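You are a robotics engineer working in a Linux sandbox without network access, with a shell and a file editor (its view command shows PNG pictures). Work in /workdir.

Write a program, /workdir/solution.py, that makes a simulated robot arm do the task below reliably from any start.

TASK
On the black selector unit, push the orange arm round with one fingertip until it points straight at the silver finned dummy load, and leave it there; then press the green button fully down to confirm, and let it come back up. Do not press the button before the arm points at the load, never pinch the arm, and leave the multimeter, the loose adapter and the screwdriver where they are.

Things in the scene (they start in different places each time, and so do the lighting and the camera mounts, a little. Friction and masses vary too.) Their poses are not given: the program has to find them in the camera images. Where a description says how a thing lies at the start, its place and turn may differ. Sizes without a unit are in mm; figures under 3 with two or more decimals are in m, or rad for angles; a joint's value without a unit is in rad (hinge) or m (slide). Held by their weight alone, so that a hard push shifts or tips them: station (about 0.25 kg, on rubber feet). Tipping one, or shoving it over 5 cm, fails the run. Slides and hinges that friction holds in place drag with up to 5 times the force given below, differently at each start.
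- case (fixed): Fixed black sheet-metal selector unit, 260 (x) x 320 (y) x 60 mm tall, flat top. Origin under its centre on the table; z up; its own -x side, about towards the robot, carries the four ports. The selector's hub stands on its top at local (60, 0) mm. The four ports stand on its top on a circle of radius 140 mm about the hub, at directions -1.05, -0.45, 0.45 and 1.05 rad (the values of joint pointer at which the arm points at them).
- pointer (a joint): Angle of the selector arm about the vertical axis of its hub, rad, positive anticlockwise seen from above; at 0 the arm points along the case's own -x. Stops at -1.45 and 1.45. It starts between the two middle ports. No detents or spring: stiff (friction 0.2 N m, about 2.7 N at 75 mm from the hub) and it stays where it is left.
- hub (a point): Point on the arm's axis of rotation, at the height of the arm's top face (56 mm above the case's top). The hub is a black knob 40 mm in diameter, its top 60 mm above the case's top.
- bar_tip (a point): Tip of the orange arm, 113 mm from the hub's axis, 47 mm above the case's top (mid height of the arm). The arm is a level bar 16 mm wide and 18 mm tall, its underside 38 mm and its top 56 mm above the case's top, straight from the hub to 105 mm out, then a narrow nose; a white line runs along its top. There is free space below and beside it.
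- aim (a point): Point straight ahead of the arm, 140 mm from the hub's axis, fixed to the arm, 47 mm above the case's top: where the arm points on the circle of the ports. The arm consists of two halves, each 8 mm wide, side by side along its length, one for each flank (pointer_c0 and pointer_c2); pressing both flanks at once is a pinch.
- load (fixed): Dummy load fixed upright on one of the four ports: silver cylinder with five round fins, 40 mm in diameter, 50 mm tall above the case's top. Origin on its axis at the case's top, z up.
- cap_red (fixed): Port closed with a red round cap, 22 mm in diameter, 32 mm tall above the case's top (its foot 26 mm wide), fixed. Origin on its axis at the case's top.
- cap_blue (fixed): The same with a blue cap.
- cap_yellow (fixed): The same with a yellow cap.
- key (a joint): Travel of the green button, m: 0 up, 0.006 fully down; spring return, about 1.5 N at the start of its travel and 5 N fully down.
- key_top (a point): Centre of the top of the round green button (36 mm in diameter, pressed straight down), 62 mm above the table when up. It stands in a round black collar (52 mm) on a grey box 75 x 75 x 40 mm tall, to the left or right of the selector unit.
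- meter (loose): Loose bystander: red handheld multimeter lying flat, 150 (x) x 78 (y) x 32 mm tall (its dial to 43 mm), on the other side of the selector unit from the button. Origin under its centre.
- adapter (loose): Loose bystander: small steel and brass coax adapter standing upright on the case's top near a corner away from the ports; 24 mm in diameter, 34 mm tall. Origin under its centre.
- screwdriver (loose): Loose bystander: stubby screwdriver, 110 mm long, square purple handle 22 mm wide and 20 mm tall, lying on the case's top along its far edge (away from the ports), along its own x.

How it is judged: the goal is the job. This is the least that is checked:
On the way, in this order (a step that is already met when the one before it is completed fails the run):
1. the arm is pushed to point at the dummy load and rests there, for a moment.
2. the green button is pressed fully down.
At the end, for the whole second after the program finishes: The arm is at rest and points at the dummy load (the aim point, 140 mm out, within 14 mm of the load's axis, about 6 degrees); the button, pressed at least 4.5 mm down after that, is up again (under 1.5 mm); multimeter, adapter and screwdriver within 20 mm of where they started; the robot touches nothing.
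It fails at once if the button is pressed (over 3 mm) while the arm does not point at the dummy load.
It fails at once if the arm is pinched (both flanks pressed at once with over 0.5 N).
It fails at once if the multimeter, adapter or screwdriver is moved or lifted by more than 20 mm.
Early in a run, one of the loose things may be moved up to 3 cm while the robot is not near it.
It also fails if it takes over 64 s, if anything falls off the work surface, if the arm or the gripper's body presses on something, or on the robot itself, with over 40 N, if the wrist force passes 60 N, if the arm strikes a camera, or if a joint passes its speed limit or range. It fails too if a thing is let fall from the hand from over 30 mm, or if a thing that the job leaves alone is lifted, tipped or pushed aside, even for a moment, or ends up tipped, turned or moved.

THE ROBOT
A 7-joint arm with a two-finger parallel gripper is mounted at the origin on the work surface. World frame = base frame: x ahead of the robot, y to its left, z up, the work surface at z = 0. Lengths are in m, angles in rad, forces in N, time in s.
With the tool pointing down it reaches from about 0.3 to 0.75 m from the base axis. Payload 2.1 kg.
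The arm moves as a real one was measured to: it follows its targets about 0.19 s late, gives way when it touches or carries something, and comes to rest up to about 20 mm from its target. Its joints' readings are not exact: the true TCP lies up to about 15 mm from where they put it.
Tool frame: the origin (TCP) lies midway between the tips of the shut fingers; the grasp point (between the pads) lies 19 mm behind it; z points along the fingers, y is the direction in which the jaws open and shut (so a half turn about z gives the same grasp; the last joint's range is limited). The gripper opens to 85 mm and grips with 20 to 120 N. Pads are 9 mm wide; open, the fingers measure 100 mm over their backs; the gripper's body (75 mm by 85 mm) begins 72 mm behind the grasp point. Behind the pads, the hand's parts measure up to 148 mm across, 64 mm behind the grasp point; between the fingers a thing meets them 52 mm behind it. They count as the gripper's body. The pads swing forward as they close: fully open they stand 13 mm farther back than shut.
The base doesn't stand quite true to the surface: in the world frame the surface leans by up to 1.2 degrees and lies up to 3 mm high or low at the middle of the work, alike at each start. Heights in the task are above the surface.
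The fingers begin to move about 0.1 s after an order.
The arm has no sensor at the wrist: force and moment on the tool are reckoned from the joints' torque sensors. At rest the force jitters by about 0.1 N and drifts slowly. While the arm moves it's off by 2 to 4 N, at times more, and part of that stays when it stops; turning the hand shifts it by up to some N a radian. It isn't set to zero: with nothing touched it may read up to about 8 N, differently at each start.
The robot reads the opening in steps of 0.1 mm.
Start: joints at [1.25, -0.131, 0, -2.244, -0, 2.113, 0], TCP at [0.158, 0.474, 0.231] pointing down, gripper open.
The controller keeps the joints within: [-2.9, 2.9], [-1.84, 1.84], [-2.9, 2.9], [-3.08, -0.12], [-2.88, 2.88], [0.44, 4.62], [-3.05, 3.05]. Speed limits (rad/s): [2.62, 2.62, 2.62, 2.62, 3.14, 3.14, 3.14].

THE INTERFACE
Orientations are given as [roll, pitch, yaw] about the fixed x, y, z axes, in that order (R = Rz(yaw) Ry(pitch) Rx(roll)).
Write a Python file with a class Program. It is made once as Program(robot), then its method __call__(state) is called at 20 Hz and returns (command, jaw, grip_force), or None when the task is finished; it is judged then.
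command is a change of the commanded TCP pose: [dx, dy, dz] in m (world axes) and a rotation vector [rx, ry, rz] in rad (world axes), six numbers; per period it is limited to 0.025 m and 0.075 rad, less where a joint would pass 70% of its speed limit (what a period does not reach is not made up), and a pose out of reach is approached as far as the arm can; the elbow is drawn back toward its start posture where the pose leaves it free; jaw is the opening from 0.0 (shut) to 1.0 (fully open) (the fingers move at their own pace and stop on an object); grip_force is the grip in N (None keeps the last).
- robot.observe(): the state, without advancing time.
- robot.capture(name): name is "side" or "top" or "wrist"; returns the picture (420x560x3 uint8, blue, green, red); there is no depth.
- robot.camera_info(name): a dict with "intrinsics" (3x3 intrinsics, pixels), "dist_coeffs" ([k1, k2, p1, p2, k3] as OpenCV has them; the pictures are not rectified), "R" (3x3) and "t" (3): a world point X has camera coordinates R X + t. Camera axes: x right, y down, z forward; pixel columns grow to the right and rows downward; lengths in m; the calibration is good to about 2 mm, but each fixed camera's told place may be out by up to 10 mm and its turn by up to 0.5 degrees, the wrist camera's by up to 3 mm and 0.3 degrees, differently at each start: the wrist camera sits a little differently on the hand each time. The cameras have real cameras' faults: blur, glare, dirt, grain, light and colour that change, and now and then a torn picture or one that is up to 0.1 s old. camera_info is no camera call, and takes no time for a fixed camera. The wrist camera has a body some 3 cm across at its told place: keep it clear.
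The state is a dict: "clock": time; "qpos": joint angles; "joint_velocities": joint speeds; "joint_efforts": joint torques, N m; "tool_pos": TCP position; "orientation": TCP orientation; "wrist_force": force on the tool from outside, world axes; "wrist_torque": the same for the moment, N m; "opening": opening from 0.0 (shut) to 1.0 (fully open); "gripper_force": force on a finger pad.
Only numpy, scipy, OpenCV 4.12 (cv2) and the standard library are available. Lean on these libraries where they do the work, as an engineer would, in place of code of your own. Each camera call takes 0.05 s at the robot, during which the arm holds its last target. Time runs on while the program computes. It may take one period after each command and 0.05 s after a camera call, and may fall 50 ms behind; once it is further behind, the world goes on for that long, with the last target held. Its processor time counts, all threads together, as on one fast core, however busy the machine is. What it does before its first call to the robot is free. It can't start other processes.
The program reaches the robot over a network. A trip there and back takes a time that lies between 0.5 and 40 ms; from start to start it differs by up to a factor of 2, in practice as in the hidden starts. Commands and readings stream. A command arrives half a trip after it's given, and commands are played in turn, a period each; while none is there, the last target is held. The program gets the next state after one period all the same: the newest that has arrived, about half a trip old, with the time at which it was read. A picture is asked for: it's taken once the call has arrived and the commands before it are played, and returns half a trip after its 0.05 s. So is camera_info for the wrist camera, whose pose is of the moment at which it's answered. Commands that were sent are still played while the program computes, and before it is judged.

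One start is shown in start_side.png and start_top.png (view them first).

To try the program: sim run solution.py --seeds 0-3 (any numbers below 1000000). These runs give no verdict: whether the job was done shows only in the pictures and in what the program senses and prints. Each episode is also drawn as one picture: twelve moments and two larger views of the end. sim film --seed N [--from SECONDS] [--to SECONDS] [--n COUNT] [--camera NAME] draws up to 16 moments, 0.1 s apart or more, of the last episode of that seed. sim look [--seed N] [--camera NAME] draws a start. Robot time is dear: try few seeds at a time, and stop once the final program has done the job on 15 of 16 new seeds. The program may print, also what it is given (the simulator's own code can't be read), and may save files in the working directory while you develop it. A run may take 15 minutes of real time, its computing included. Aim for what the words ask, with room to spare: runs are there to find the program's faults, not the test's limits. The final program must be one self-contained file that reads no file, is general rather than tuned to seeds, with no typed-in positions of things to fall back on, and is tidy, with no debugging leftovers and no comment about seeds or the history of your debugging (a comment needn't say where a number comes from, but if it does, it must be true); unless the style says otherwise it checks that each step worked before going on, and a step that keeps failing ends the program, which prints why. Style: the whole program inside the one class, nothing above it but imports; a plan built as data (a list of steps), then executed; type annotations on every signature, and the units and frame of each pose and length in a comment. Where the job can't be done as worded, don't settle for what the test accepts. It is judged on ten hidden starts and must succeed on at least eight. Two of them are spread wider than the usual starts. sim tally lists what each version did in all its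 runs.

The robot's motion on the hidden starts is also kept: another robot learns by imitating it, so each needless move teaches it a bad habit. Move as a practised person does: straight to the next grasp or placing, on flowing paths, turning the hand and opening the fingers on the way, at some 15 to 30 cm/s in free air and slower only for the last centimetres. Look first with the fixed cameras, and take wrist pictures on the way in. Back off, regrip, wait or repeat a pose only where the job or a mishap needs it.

View /workdir/start_side.png

View /workdir/start_top.png

```bash
cd /workdir; ls -la; sim --help; sim run --help; sim look --help; sim film --help; python3 -V; nproc
```

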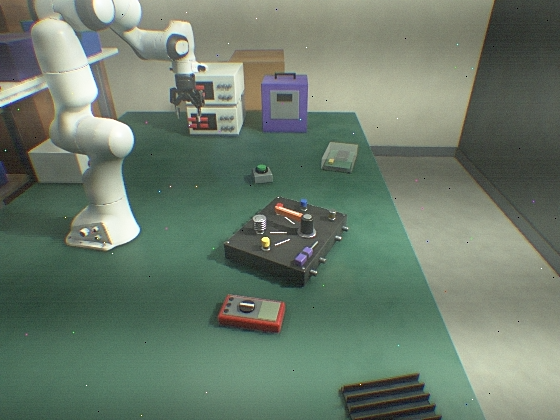

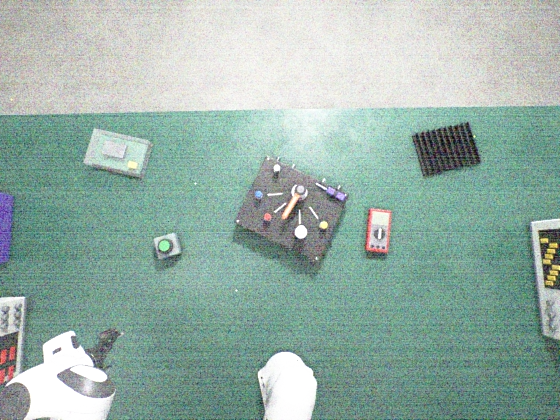

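```text
total 872
drwxr-xr-x  3 agent agent   4096 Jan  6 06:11 .
drwxr-xr-x 23 root  root    4096 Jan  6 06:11 ..
drwxr-xr-x  2 agent agent   4096 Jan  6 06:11 pics
-rw-r--r--  1 agent agent 371066 Jan  1  1970 start_side.png
-rw-r--r--  1 agent agent 506938 Jan  1  1970 start_top.png
usage: sim [-h] {run,look,film,tally} ...

positional arguments:
  {run,look,film,tally}

options:
  -h, --help            show this help message and exit
usage: sim run [-h] [--seeds SEEDS] [--film] program

positional arguments:
  program

options:
  -h, --help     show this help message and exit
  --seeds SEEDS
  --film
usage: sim look [-h] [--seed SEED] [--camera CAMERA]

options:
  -h, --help       show this help message and exit
  --seed SEED
  --camera CAMERA
usage: sim film [-h] [--seed SEED] [--from START] [--to STOP] [--n N]
                [--camera CAMERA]

options:
  -h, --help       show this help message and exit
  --seed SEED
  --from START
  --to STOP
  --n N
  --camera CAMERA
Python 3.13.15
4
```

```bash
cd /workdir; mkdir -p d; cat > grab.py <<'E'
import numpy as np, cv2, pickle, time, os
class Program:
    def __init__(s, robot):
        s.r=robot
        d={}
        d['state']=robot.observe()
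        for n in ['top','side','wrist']:
            d[n]=[robot.capture(n) for _ in range(2)]
            d[n+'_info']=robot.camera_info(n)
        print(d['state']); 
        for n in ['top','side','wrist']: print(n,d[n+'_info'])
        print(robot.observe()['clock'])
        k=len(os.listdir('d'))
        pickle.dump(d,open(f'd/g{time.time():.3f}.pkl','wb'))
    def __call__(s,state): return None
E
sim run grab.py --seeds 0-1; ls d pics; sim tally
```

```text
seed 0: ran (1.63 s)
  peaks (forces smoothed over 0.04 s; joint_speed as a share of its limit): {'wrist_N': 0.04, 'joint_speed': 0.0}
  printed:
    {'clock': 0.0, 'qpos': array([ 1.24999558e+00, -1.24568414e-01,  8.92402597e-06, -2.24695963e+00,
           -1.45828434e-07,  2.11209294e+00,  8.79932756e-06]), 'joint_velocities': array([-0.00371564, -0.00196354, -0.00336631,  0.00011639,  0.00156297,
            0.00598734,  0.00079368]), 'joint_efforts': array([  0.39350044, -28.94969123,   0.2161163 ,  24.60034619,
             0.94312167,   2.39450794,  -0.08397838]), 'tool_pos': array([0.15696667, 0.47240867, 0.22651602]), 'orientation': array([3.14159133, 0.01029828, 1.2499957 ]), 'wrist_force': array([ 1.71056514,  1.6593341 , -2.67550942]), 'wrist_torque': array([ 0.21178451, -0.40791749, -0.11838106]), 'gripper_force': 0.0, 'opening': 1.0001170960187353}
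    top {'intrinsics': array([[341.29375,   0.     , 281.18875],
           [  0.     , 340.9525 , 210.34875],
           [  0.     ,   0.     ,   1.     ]]), 'dist_coeffs': array([-5.334e-02,  6.130e-02,  9.000e-05,  2.300e-04, -2.032e-02]), 'R': array([[-0.01013659, -0.99993445,  0.00532465],
           [-0.99385272,  0.00948757, -0.110303  ],
           [ 0.11024525, -0.00641002, -0.99388374]]), 't': array([-0.00196811,  0.56459566,  1.17425898])}
    side {'intrinsics': array([[378.09916667,   0.        , 283.57166667],
           [  0.        , 377.62083333, 209.75083333],
           [  0.        ,   0.        ,   1.        ]]), 'dist_coeffs': array([-0.0562 ,  0.06441,  0.0006 ,  0.00081, -0.02084]), 'R': array([[ 0.99982342,  0.01782897, -0.00593792],
           [ 0.00394968, -0.50830365, -0.86116886],
           [-0.01837202,  0.86099334, -0.50828431]]), 't': array([-0.55524614,  0.07562174,  1.20079607])}
    wrist {'intrinsics': array([[234.43 ,   0.   , 279.605],
           [  0.   , 251.23 , 207.855],
           [  0.   ,   0.   ,   1.   ]]), 'dist_coeffs': array([0., 0., 0., 0., 0.]), 'R': array([[-9.48895605e-01,  3.15589682e-01,  5.33198257e-04],
           [ 3.03594338e-01,  9.12364752e-01,  2.74628908e-01],
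           [ 8.61835783e-02,  2.60756040e-01, -9.61550144e-01]]), 't': array([ 0.01146477, -0.51218621,  0.26771775])}
    0.3333
seed 1: ran (1.65 s)
  peaks (forces smoothed over 0.04 s; joint_speed as a share of its limit): {'wrist_N': 0.04, 'joint_speed': 0.0}
  printed:
    {'clock': 0.0, 'qpos': array([ 1.25000122e+00, -1.24563250e-01,  1.06643312e-06, -2.24696524e+00,
            1.44580440e-06,  2.11210784e+00, -2.33736414e-06]), 'joint_velocities': array([-0.00317401, -0.00058799,  0.00370033,  0.00332066,  0.00202791,
            0.00317585,  0.00185484]), 'joint_efforts': array([  0.18559094, -28.02221164,   0.04715471,  25.31866177,
             0.65545979,   3.20496086,  -0.08572177]), 'tool_pos': array([0.15696775, 0.47240989, 0.22651216]), 'orientation': array([-3.14159153,  0.01029415,  1.25000387]), 'wrist_force': array([-0.20277614, -2.74289865, -0.72124141]), 'wrist_torque': array([-0.12186844,  0.03511087, -0.11899327]), 'gripper_force': 0.0, 'opening': 1.0001170960187353}
    top {'intrinsics': array([[341.29375,   0.     , 281.18875],
           [  0.     , 340.9525 , 210.34875],
           [  0.     ,   0.     ,   1.     ]]), 'dist_coeffs': array([-5.334e-02,  6.130e-02,  9.000e-05,  2.300e-04, -2.032e-02]), 'R': array([[-1.99342089e-02, -9.99798861e-01, -2.20553504e-03],
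           [-9.92605556e-01,  2.00548790e-02, -1.19716381e-01],
           [ 1.19736533e-01, -1.97225012e-04, -9.92805683e-01]]), 't': array([0.02325944, 0.55546844, 1.18946796])}
    side {'intrinsics': array([[378.09916667,   0.        , 283.57166667],
           [  0.        , 377.62083333, 209.75083333],
           [  0.        ,   0.        ,   1.        ]]), 'dist_coeffs': array([-0.0562 ,  0.06441,  0.0006 ,  0.00081, -0.02084]), 'R': array([[ 0.99931565, -0.00187278, -0.03694221],
           [-0.03247883, -0.52237691, -0.85209594],
           [-0.01770197,  0.85271265, -0.52208024]]), 't': array([-0.55280423,  0.09661539,  1.19736346])}
    wrist {'intrinsics': array([[234.43 ,   0.   , 279.605],
           [  0.   , 251.23 , 207.855],
           [  0.   ,   0.   ,   1.   ]]), 'dist_coeffs': array([0., 0., 0., 0., 0.]), 'R': array([[-9.48895690e-01,  3.15589426e-01,  5.33150881e-04],
           [ 3.03594076e-01,  9.12364826e-01,  2.74628951e-01],
           [ 8.61835648e-02,  2.60756089e-01, -9.61550131e-01]]), 't': array([ 0.01146691, -0.51218638,  0.26771923])}
    0.35
2 run
d:
g1799215946.426.pkl
g1799215946.435.pkl

pics:
version 1, grab.py: 2 runs, on seeds 0-1; peak wrist force 0 N, highest fall 0 mm, largest shift of a thing to be left alone 0 mm
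The program as it stands hasn't run.
```

```bash
cd /workdir; sim run grab.py --seeds 2-11 | grep -E "^seed"; sim look --seed 3 --camera top; ls pics; cat > v.py <<'E'
import pickle,glob,cv2,numpy as np
fs=sorted(glob.glob('d/g*.pkl'))
D=[pickle.load(open(f,'rb')) for f in fs]
for n,sl in [('top',(slice(90,330),slice(100,460))),('side',(slice(130,370),slice(120,480)))]:
    ims=[cv2.resize(d[n][0][sl],None,fx=1.5,fy=1.5,interpolation=cv2.INTER_CUBIC) for d in D]
    cv2.imwrite(f'{n}_all.png',np.vstack([np.hstack(ims[i:i+3]) for i in range(0,12,3)]))
cv2.imwrite('w.png',np.hstack([D[0]['wrist'][0],D[1]['wrist'][0]]))
E
python3 v.py
```

View /workdir/top_all.png

View /workdir/side_all.png

View /workdir/w.png

```text
seed 2: ran (1.64 s)
seed 3: ran (1.64 s)
seed 4: ran (1.64 s)
seed 5: ran (1.63 s)
seed 6: ran (1.69 s, 0.05 s of it while the program computed)
seed 7: ran (1.64 s)
seed 8: ran (1.63 s)
seed 9: ran (1.64 s)
seed 10: ran (1.64 s)
seed 11: ran (1.64 s)
picture: /workdir/pics/look_1.png
look_1.png
```

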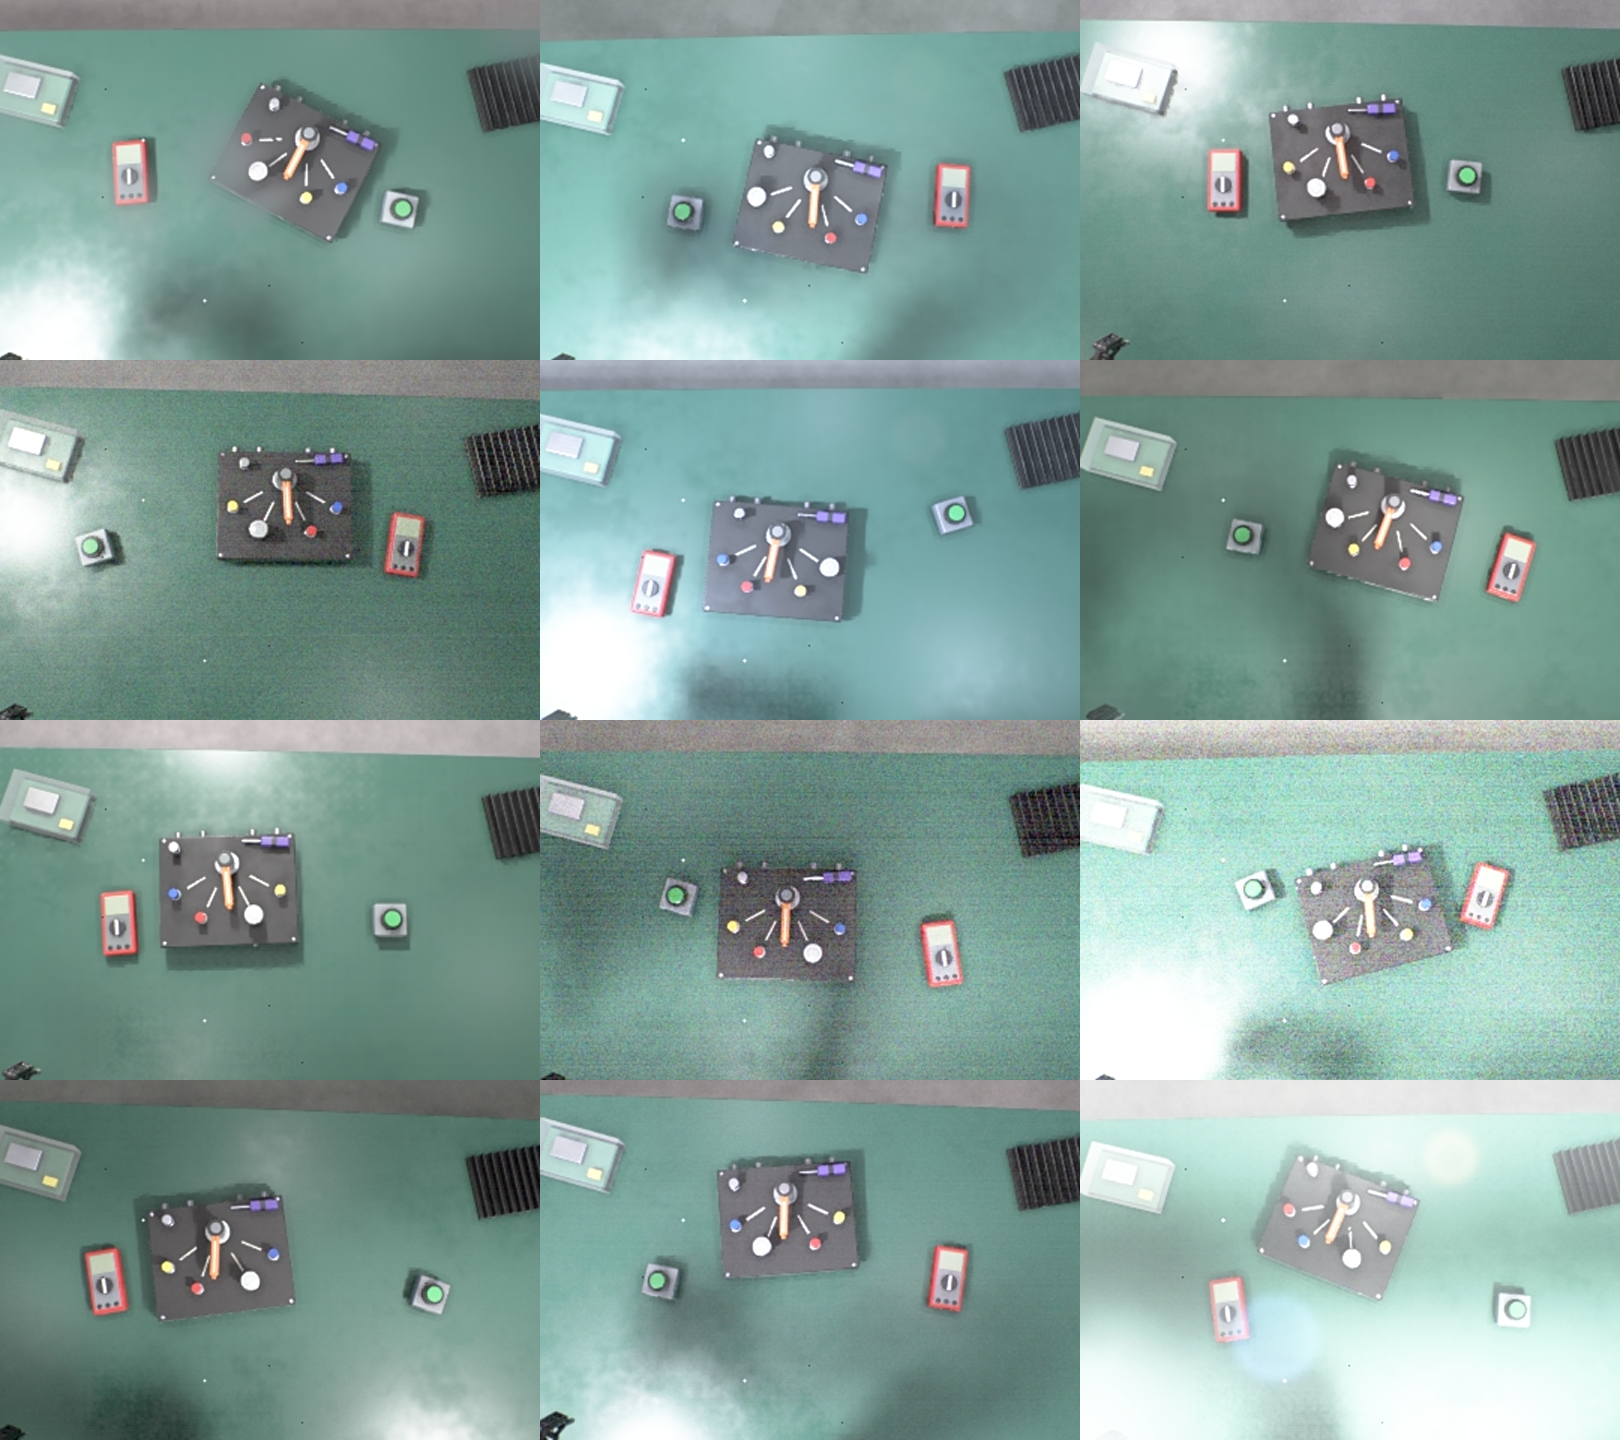

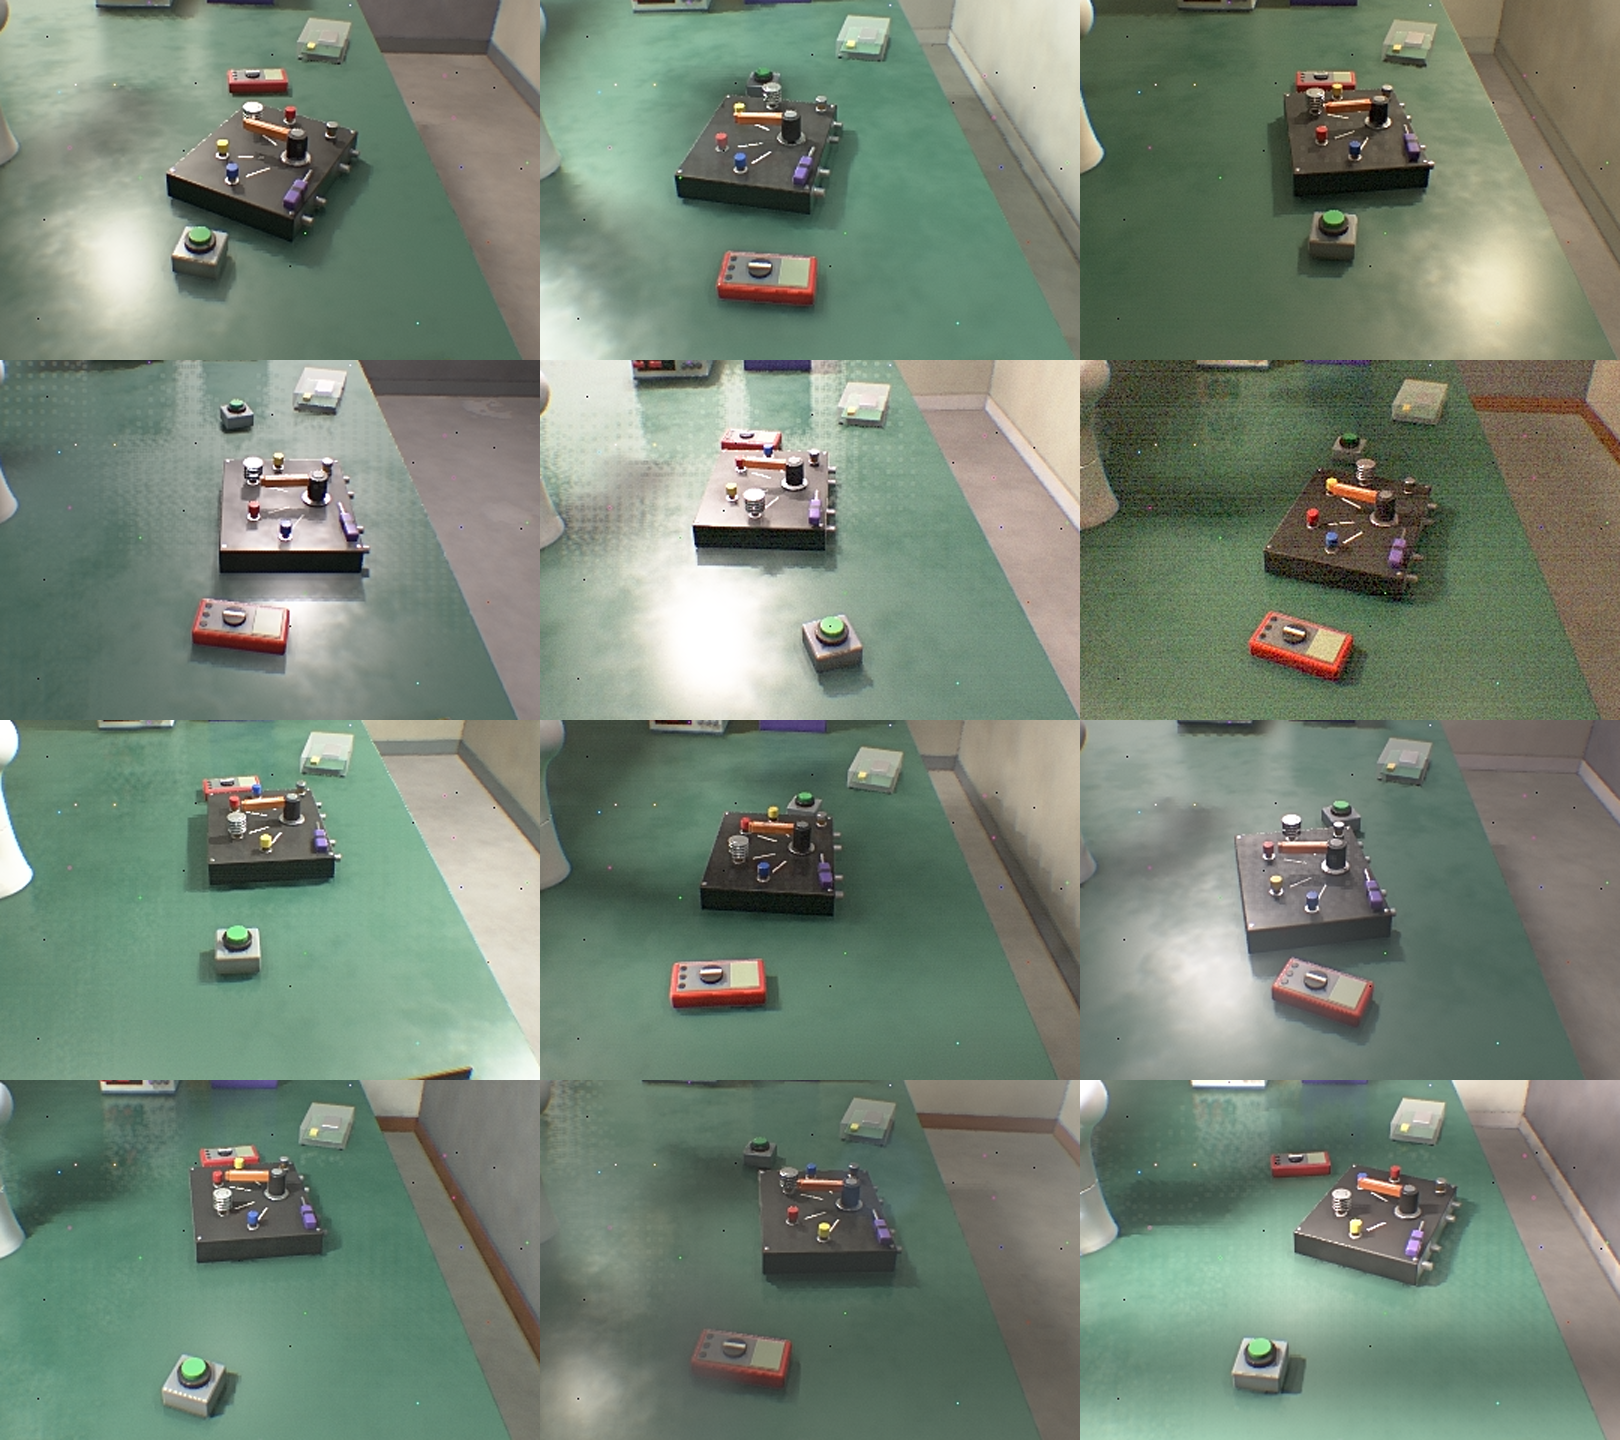

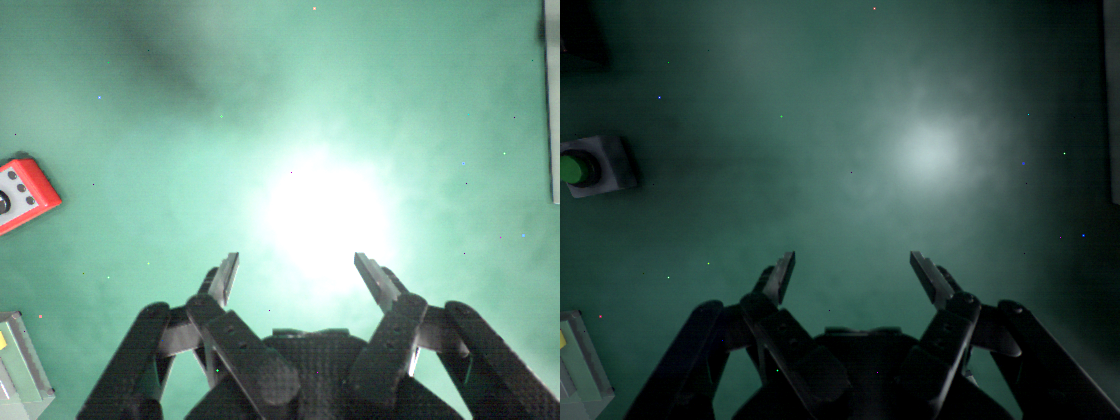

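```bash
cd /workdir; cat > top.py <<'E'
import pickle,glob,cv2,numpy as np,time,itertools
from scipy.spatial.transform import Rotation as Ro
PORTS=np.array([-1.05,-.45,.45,1.05])
RES=.003
def ortho(img,info,z):
    xs=np.arange(.2,.9,RES); ys=np.arange(-.65,.65,RES)
    X,Y=np.meshgrid(xs,ys,indexing='ij')
    P=np.stack([X,Y,np.full_like(X,z)],-1)@info['R'].T+info['t']
    x,y=P[...,0]/P[...,2],P[...,1]/P[...,2]
    k1,k2,p1,p2,k3=info['dist_coeffs']; r=x*x+y*y; f=1+r*(k1+r*(k2+r*k3)); K=info['intrinsics']
    return cv2.remap(img,(K[0,0]*x*f+K[0,2]).astype('f4'),(K[1,1]*y*f+K[1,2]).astype('f4'),cv2.INTER_LINEAR)
if __name__=='__main__':
    D=[pickle.load(open(f,'rb')) for f in sorted(glob.glob('d/g*.pkl'))]
    d=D[0]; s=d['state']; R=Ro.from_euler('xyz',s['orientation']).as_matrix(); i=d['wrist_info']
    print(R.T@(-i['R'].T@i['t']-s['tool_pos']), i['R']@R)
    rows=[]
    for k in [0,3,7,8,11,4]:
        d=D[k]
        o=ortho(d['top'][0],d['top_info'],.09).astype('f4')
        o=cv2.GaussianBlur(o,(0,0),1.2)
        b,g,r=cv2.split(o)
        f=lambda a:cv2.cvtColor(np.clip(128+1.5*a,0,255).astype('u1'),cv2.COLOR_GRAY2BGR)
        rows.append(np.hstack([o.astype('u1'),f(r-g),f(b-(r+g)/2),f(g-(r+b)/2)]))
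    cv2.imwrite('o.png',np.vstack(rows))
E
python3 top.py
```

View /workdir/o.png

```text
[-0.08059976  0.01179769 -0.17074207] [[ 2.71947324e-04 -9.99999819e-01 -5.37350887e-04]
 [ 9.58671059e-01  4.13593289e-04 -2.84516483e-01]
 [ 2.84516654e-01 -4.37769247e-04  9.58670998e-01]]
```

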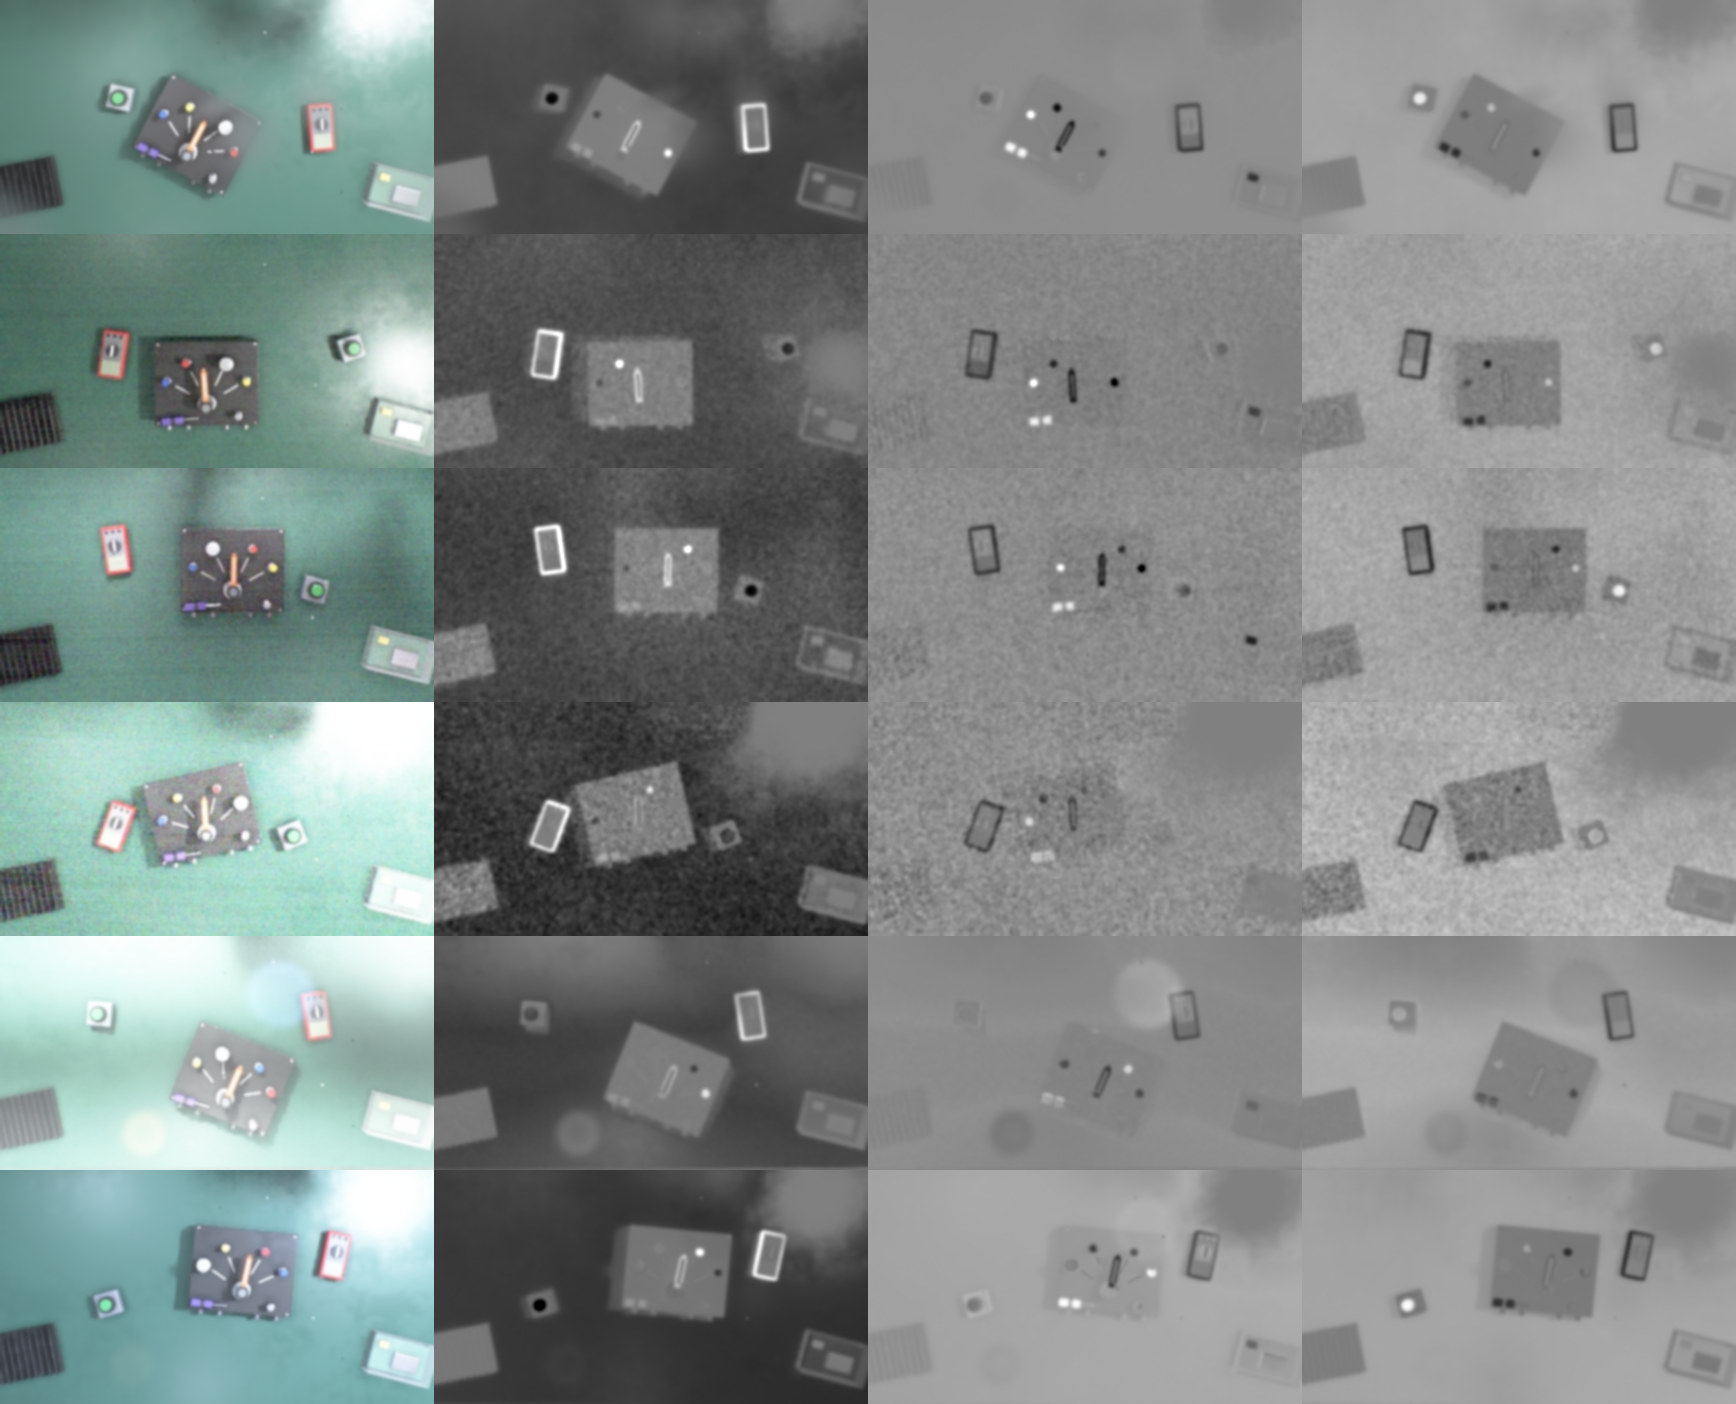

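```bash
cd /workdir; cat > top2.py <<'E'
from top import *
from scipy import ndimage as ni
O=np.array([.2,-.65])
def blob(ch,r):
    s=r/RES*.55
    return cv2.GaussianBlur(ch,(0,0),s)-cv2.GaussianBlur(ch,(0,0),2*s)
def peaks(m,n):
    i,j=np.nonzero((m==cv2.dilate(m,np.ones((9,9))))&(m>0)); k=np.argsort(-m[i,j])[:n]
    return O+RES*np.stack([i[k],j[k]],1)
def samp(m,p):
    return ni.map_coordinates(m,np.moveaxis((p-O)/RES,-1,0),order=1)
def ray(a): return -np.stack([np.cos(a),np.sin(a)],-1)
def unit(img,info):
    o=ortho(img,info,.092).astype('f4'); b,g,r=cv2.split(o)
    maps=[blob(r-g,.011),blob(b-r,.011),blob((r+g)/2-b,.011),blob(np.minimum(np.minimum(b,g),r),.02)]
    maps=[m/np.percentile(m,99.9) for m in maps]
    pk=[peaks(m,10) for m in maps]
    H=[]
    for a,c in itertools.combinations(range(4),2):
        d=pk[c][None]-pk[a][:,None]; L=np.linalg.norm(d,axis=-1)
        for i,j in itertools.permutations(range(4),2):
            e=.14*(ray(PORTS[j])-ray(PORTS[i]))
            for u,v in zip(*np.nonzero(abs(L-np.linalg.norm(e))<.008)):
                yaw=(np.arctan2(*d[u,v][::-1])-np.arctan2(*e[::-1])+np.pi)%(2*np.pi)-np.pi
                if abs(yaw)<1.3: H.append([*((pk[a][u]+pk[c][v])/2-.07*(ray(yaw+PORTS[i])+ray(yaw+PORTS[j]))),yaw])
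    H=np.array(H)
    P=H[:,None,:2]+.14*ray(H[:,2:]+PORTS)
    S=np.stack([np.clip(samp(m,P),-1,1.) for m in maps],1)
    perms=np.array(list(itertools.permutations(range(4))))
    T=S[:,np.arange(4),perms].sum(-1)
    h,p=np.unravel_index(T.argmax(),T.shape)
    far=np.linalg.norm(H[:,:2]-H[h,:2],axis=1)>.02
    sec=T[far].max(); secp=T[h][perms[:,3]!=perms[p,3]].max()
    return H[h],perms[p],T.max(),sec,secp
def button(img,info,H):
    o=ortho(img,info,.06).astype('f4'); b,g,r=cv2.split(o)
    y,x=np.mgrid[-12:13,-12:13]*RES; rr=np.hypot(x,y)
    mask=(rr<.036)
    res=[]
    for ch,t in [(g-(r+b)/2,(rr<.018)*1.),(g,np.where((rr>.018)&(rr<.026),0,1.))]:
        t=cv2.GaussianBlur(t,(0,0),.8); t=(t-t[mask].mean())*mask; t/=np.abs(t).sum()/2
        res.append(cv2.filter2D(ch,-1,t.astype('f4')))
    m=np.sqrt(np.clip(res[0],0,None)*np.clip(res[1],0,None))
    pk=peaks(m,20); c=H[:2]+.06*ray(H[2]); v=abs((pk-c)@ray(H[2]+np.pi/2))
    pk=pk[v>.17]
    return pk[0],samp(m,pk[:3]),[samp(q,pk[:2]).round() for q in res]
if __name__=='__main__':
    D=[pickle.load(open(f,'rb')) for f in sorted(glob.glob('d/g*.pkl'))]
    for d in D:
      for im in d['top']:
        t=time.time(); u=unit(im,d['top_info']); bt=button(im,d['top_info'],u[0])
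        print(u[0].round(3),u[1],np.round(u[2:],2),bt[0].round(3),bt[1].round(1),bt[2],round(time.time()-t,3))
E
python3 top2.py
```

```text
[ 0.661 -0.089 -0.486] [0 3 2 1] [4.   2.37 2.6 ] [ 0.494 -0.305] [68.1 14.7 13.6] [array([62., 13.], dtype=float32), array([75., 16.], dtype=float32)] 0.398
[ 0.661 -0.089 -0.486] [0 3 2 1] [4.   2.37 2.6 ] [ 0.494 -0.305] [68.1 14.8 13.6] [array([62., 13.], dtype=float32), array([75., 17.], dtype=float32)] 0.11
[ 0.559  0.002 -0.254] [2 3 1 0] [4.   2.7  2.76] [0.488 0.316] [58.2 14.4 14.3] [array([60., 17.], dtype=float32), array([56., 12.], dtype=float32)] 0.071
[ 0.559  0.002 -0.254] [2 3 1 0] [4.   2.69 2.77] [0.488 0.316] [58.7 14.5 14.4] [array([60., 17.], dtype=float32), array([57., 13.], dtype=float32)] 0.07
[0.648 0.054 0.163] [2 3 0 1] [4.   3.08 2.4 ] [ 0.557 -0.254] [73.5 15.5 14.9] [array([74., 15.], dtype=float32), array([72., 16.], dtype=float32)] 0.072
[0.648 0.054 0.163] [2 3 0 1] [4.   3.03 2.41] [ 0.557 -0.254] [73.1 15.1 15. ] [array([74., 15.], dtype=float32), array([73., 15.], dtype=float32)] 0.08
[ 0.712 -0.033  0.01 ] [2 3 0 1] [4.   2.88 2.52] [0.545 0.418] [53.  12.4 11.2] [array([41., 19.], dtype=float32), array([69.,  8.], dtype=float32)] 0.077
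[ 0.712 -0.033  0.01 ] [2 3 0 1] [4.   2.86 2.53] [0.545 0.418] [53.3 12.1 11.4] [array([42., 16.], dtype=float32), array([68.,  9.], dtype=float32)] 0.066
[ 0.565  0.07  -0.112] [1 0 2 3] [4.   2.59 3.1 ] [ 0.608 -0.341] [69.7 16.3 16. ] [array([72., 14.], dtype=float32), array([67., 19.], dtype=float32)] 0.072
[ 0.565  0.07  -0.112] [1 0 2 3] [4.   2.58 3.1 ] [ 0.608 -0.341] [69.7 16.4 16. ] [array([72., 14.], dtype=float32), array([67., 19.], dtype=float32)] 0.084
[ 0.643 -0.079 -0.254] [2 3 1 0] [4.   2.74 2.41] [0.569 0.271] [58.6 17.8 17.5] [array([54., 19.], dtype=float32), array([63., 17.], dtype=float32)] 0.085
[ 0.643 -0.079 -0.254] [2 3 1 0] [4.   2.7  2.39] [0.569 0.271] [54.6 17.4 17.1] [array([51., 18.], dtype=float32), array([59., 17.], dtype=float32)] 0.072
[0.638 0.125 0.069] [1 0 3 2] [4.   2.72 2.5 ] [ 0.521 -0.26 ] [75.6 16.6 15.6] [array([73., 17.], dtype=float32), array([78., 16.], dtype=float32)] 0.07
[0.638 0.125 0.069] [1 0 3 2] [4.   2.73 2.5 ] [ 0.521 -0.26 ] [75.6 16.5 15.6] [array([73., 17.], dtype=float32), array([78., 16.], dtype=float32)] 0.073
[ 0.568  0.046 -0.013] [1 3 0 2] [4.   2.61 2.53] [0.569 0.307] [67.5 17.9 16.6] [array([67., 19.], dtype=float32), array([68., 17.], dtype=float32)] 0.068
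[ 0.568  0.046 -0.013] [1 3 0 2] [4.   2.89 2.48] [0.569 0.307] [65.  17.3 15.7] [array([63., 20.], dtype=float32), array([68., 15.], dtype=float32)] 0.068
[ 0.597 -0.034  0.235] [1 3 2 0] [4.   3.06 2.61] [0.605 0.232] [41.1 19.5 15.5] [array([24., 18.], dtype=float32), array([70., 21.], dtype=float32)] 0.074
[ 0.597 -0.035  0.227] [1 3 2 0] [3.92 3.05 2.62] [0.605 0.232] [42.  14.5 14.3] [array([24., 14.], dtype=float32), array([73., 15.], dtype=float32)] 0.076
[0.622 0.114 0.157] [1 3 0 2] [4.   2.67 2.61] [ 0.488 -0.398] [67.1 16.5 13.3] [array([68., 14.], dtype=float32), array([66., 20.], dtype=float32)] 0.086
[0.622 0.114 0.157] [1 3 0 2] [4.   2.65 2.58] [ 0.488 -0.398] [66.4 16.2 13. ] [array([70., 13.], dtype=float32), array([63., 20.], dtype=float32)] 0.094
[0.694 0.06  0.109] [2 0 3 1] [4.   2.15 2.72] [0.479 0.352] [63.  16.  15.2] [array([60., 17.], dtype=float32), array([66., 15.], dtype=float32)] 0.09
[0.694 0.058 0.112] [2 0 3 1] [4.   2.13 2.71] [0.479 0.352] [63.8 15.7 15.6] [array([60., 17.], dtype=float32), array([68., 15.], dtype=float32)] 0.09
[ 0.692  0.025 -0.369] [0 1 3 2] [4.   2.71 2.66] [ 0.434 -0.368] [31.2  9.4  8.5] [array([20.,  9.], dtype=float32), array([50., 10.], dtype=float32)] 0.09
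[ 0.697  0.029 -0.347] [0 1 3 2] [3.8  2.93 2.21] [ 0.434 -0.365] [10.1  6.7  5.6] [array([4., 7.], dtype=float32), array([24.,  6.], dtype=float32)] 0.088
```

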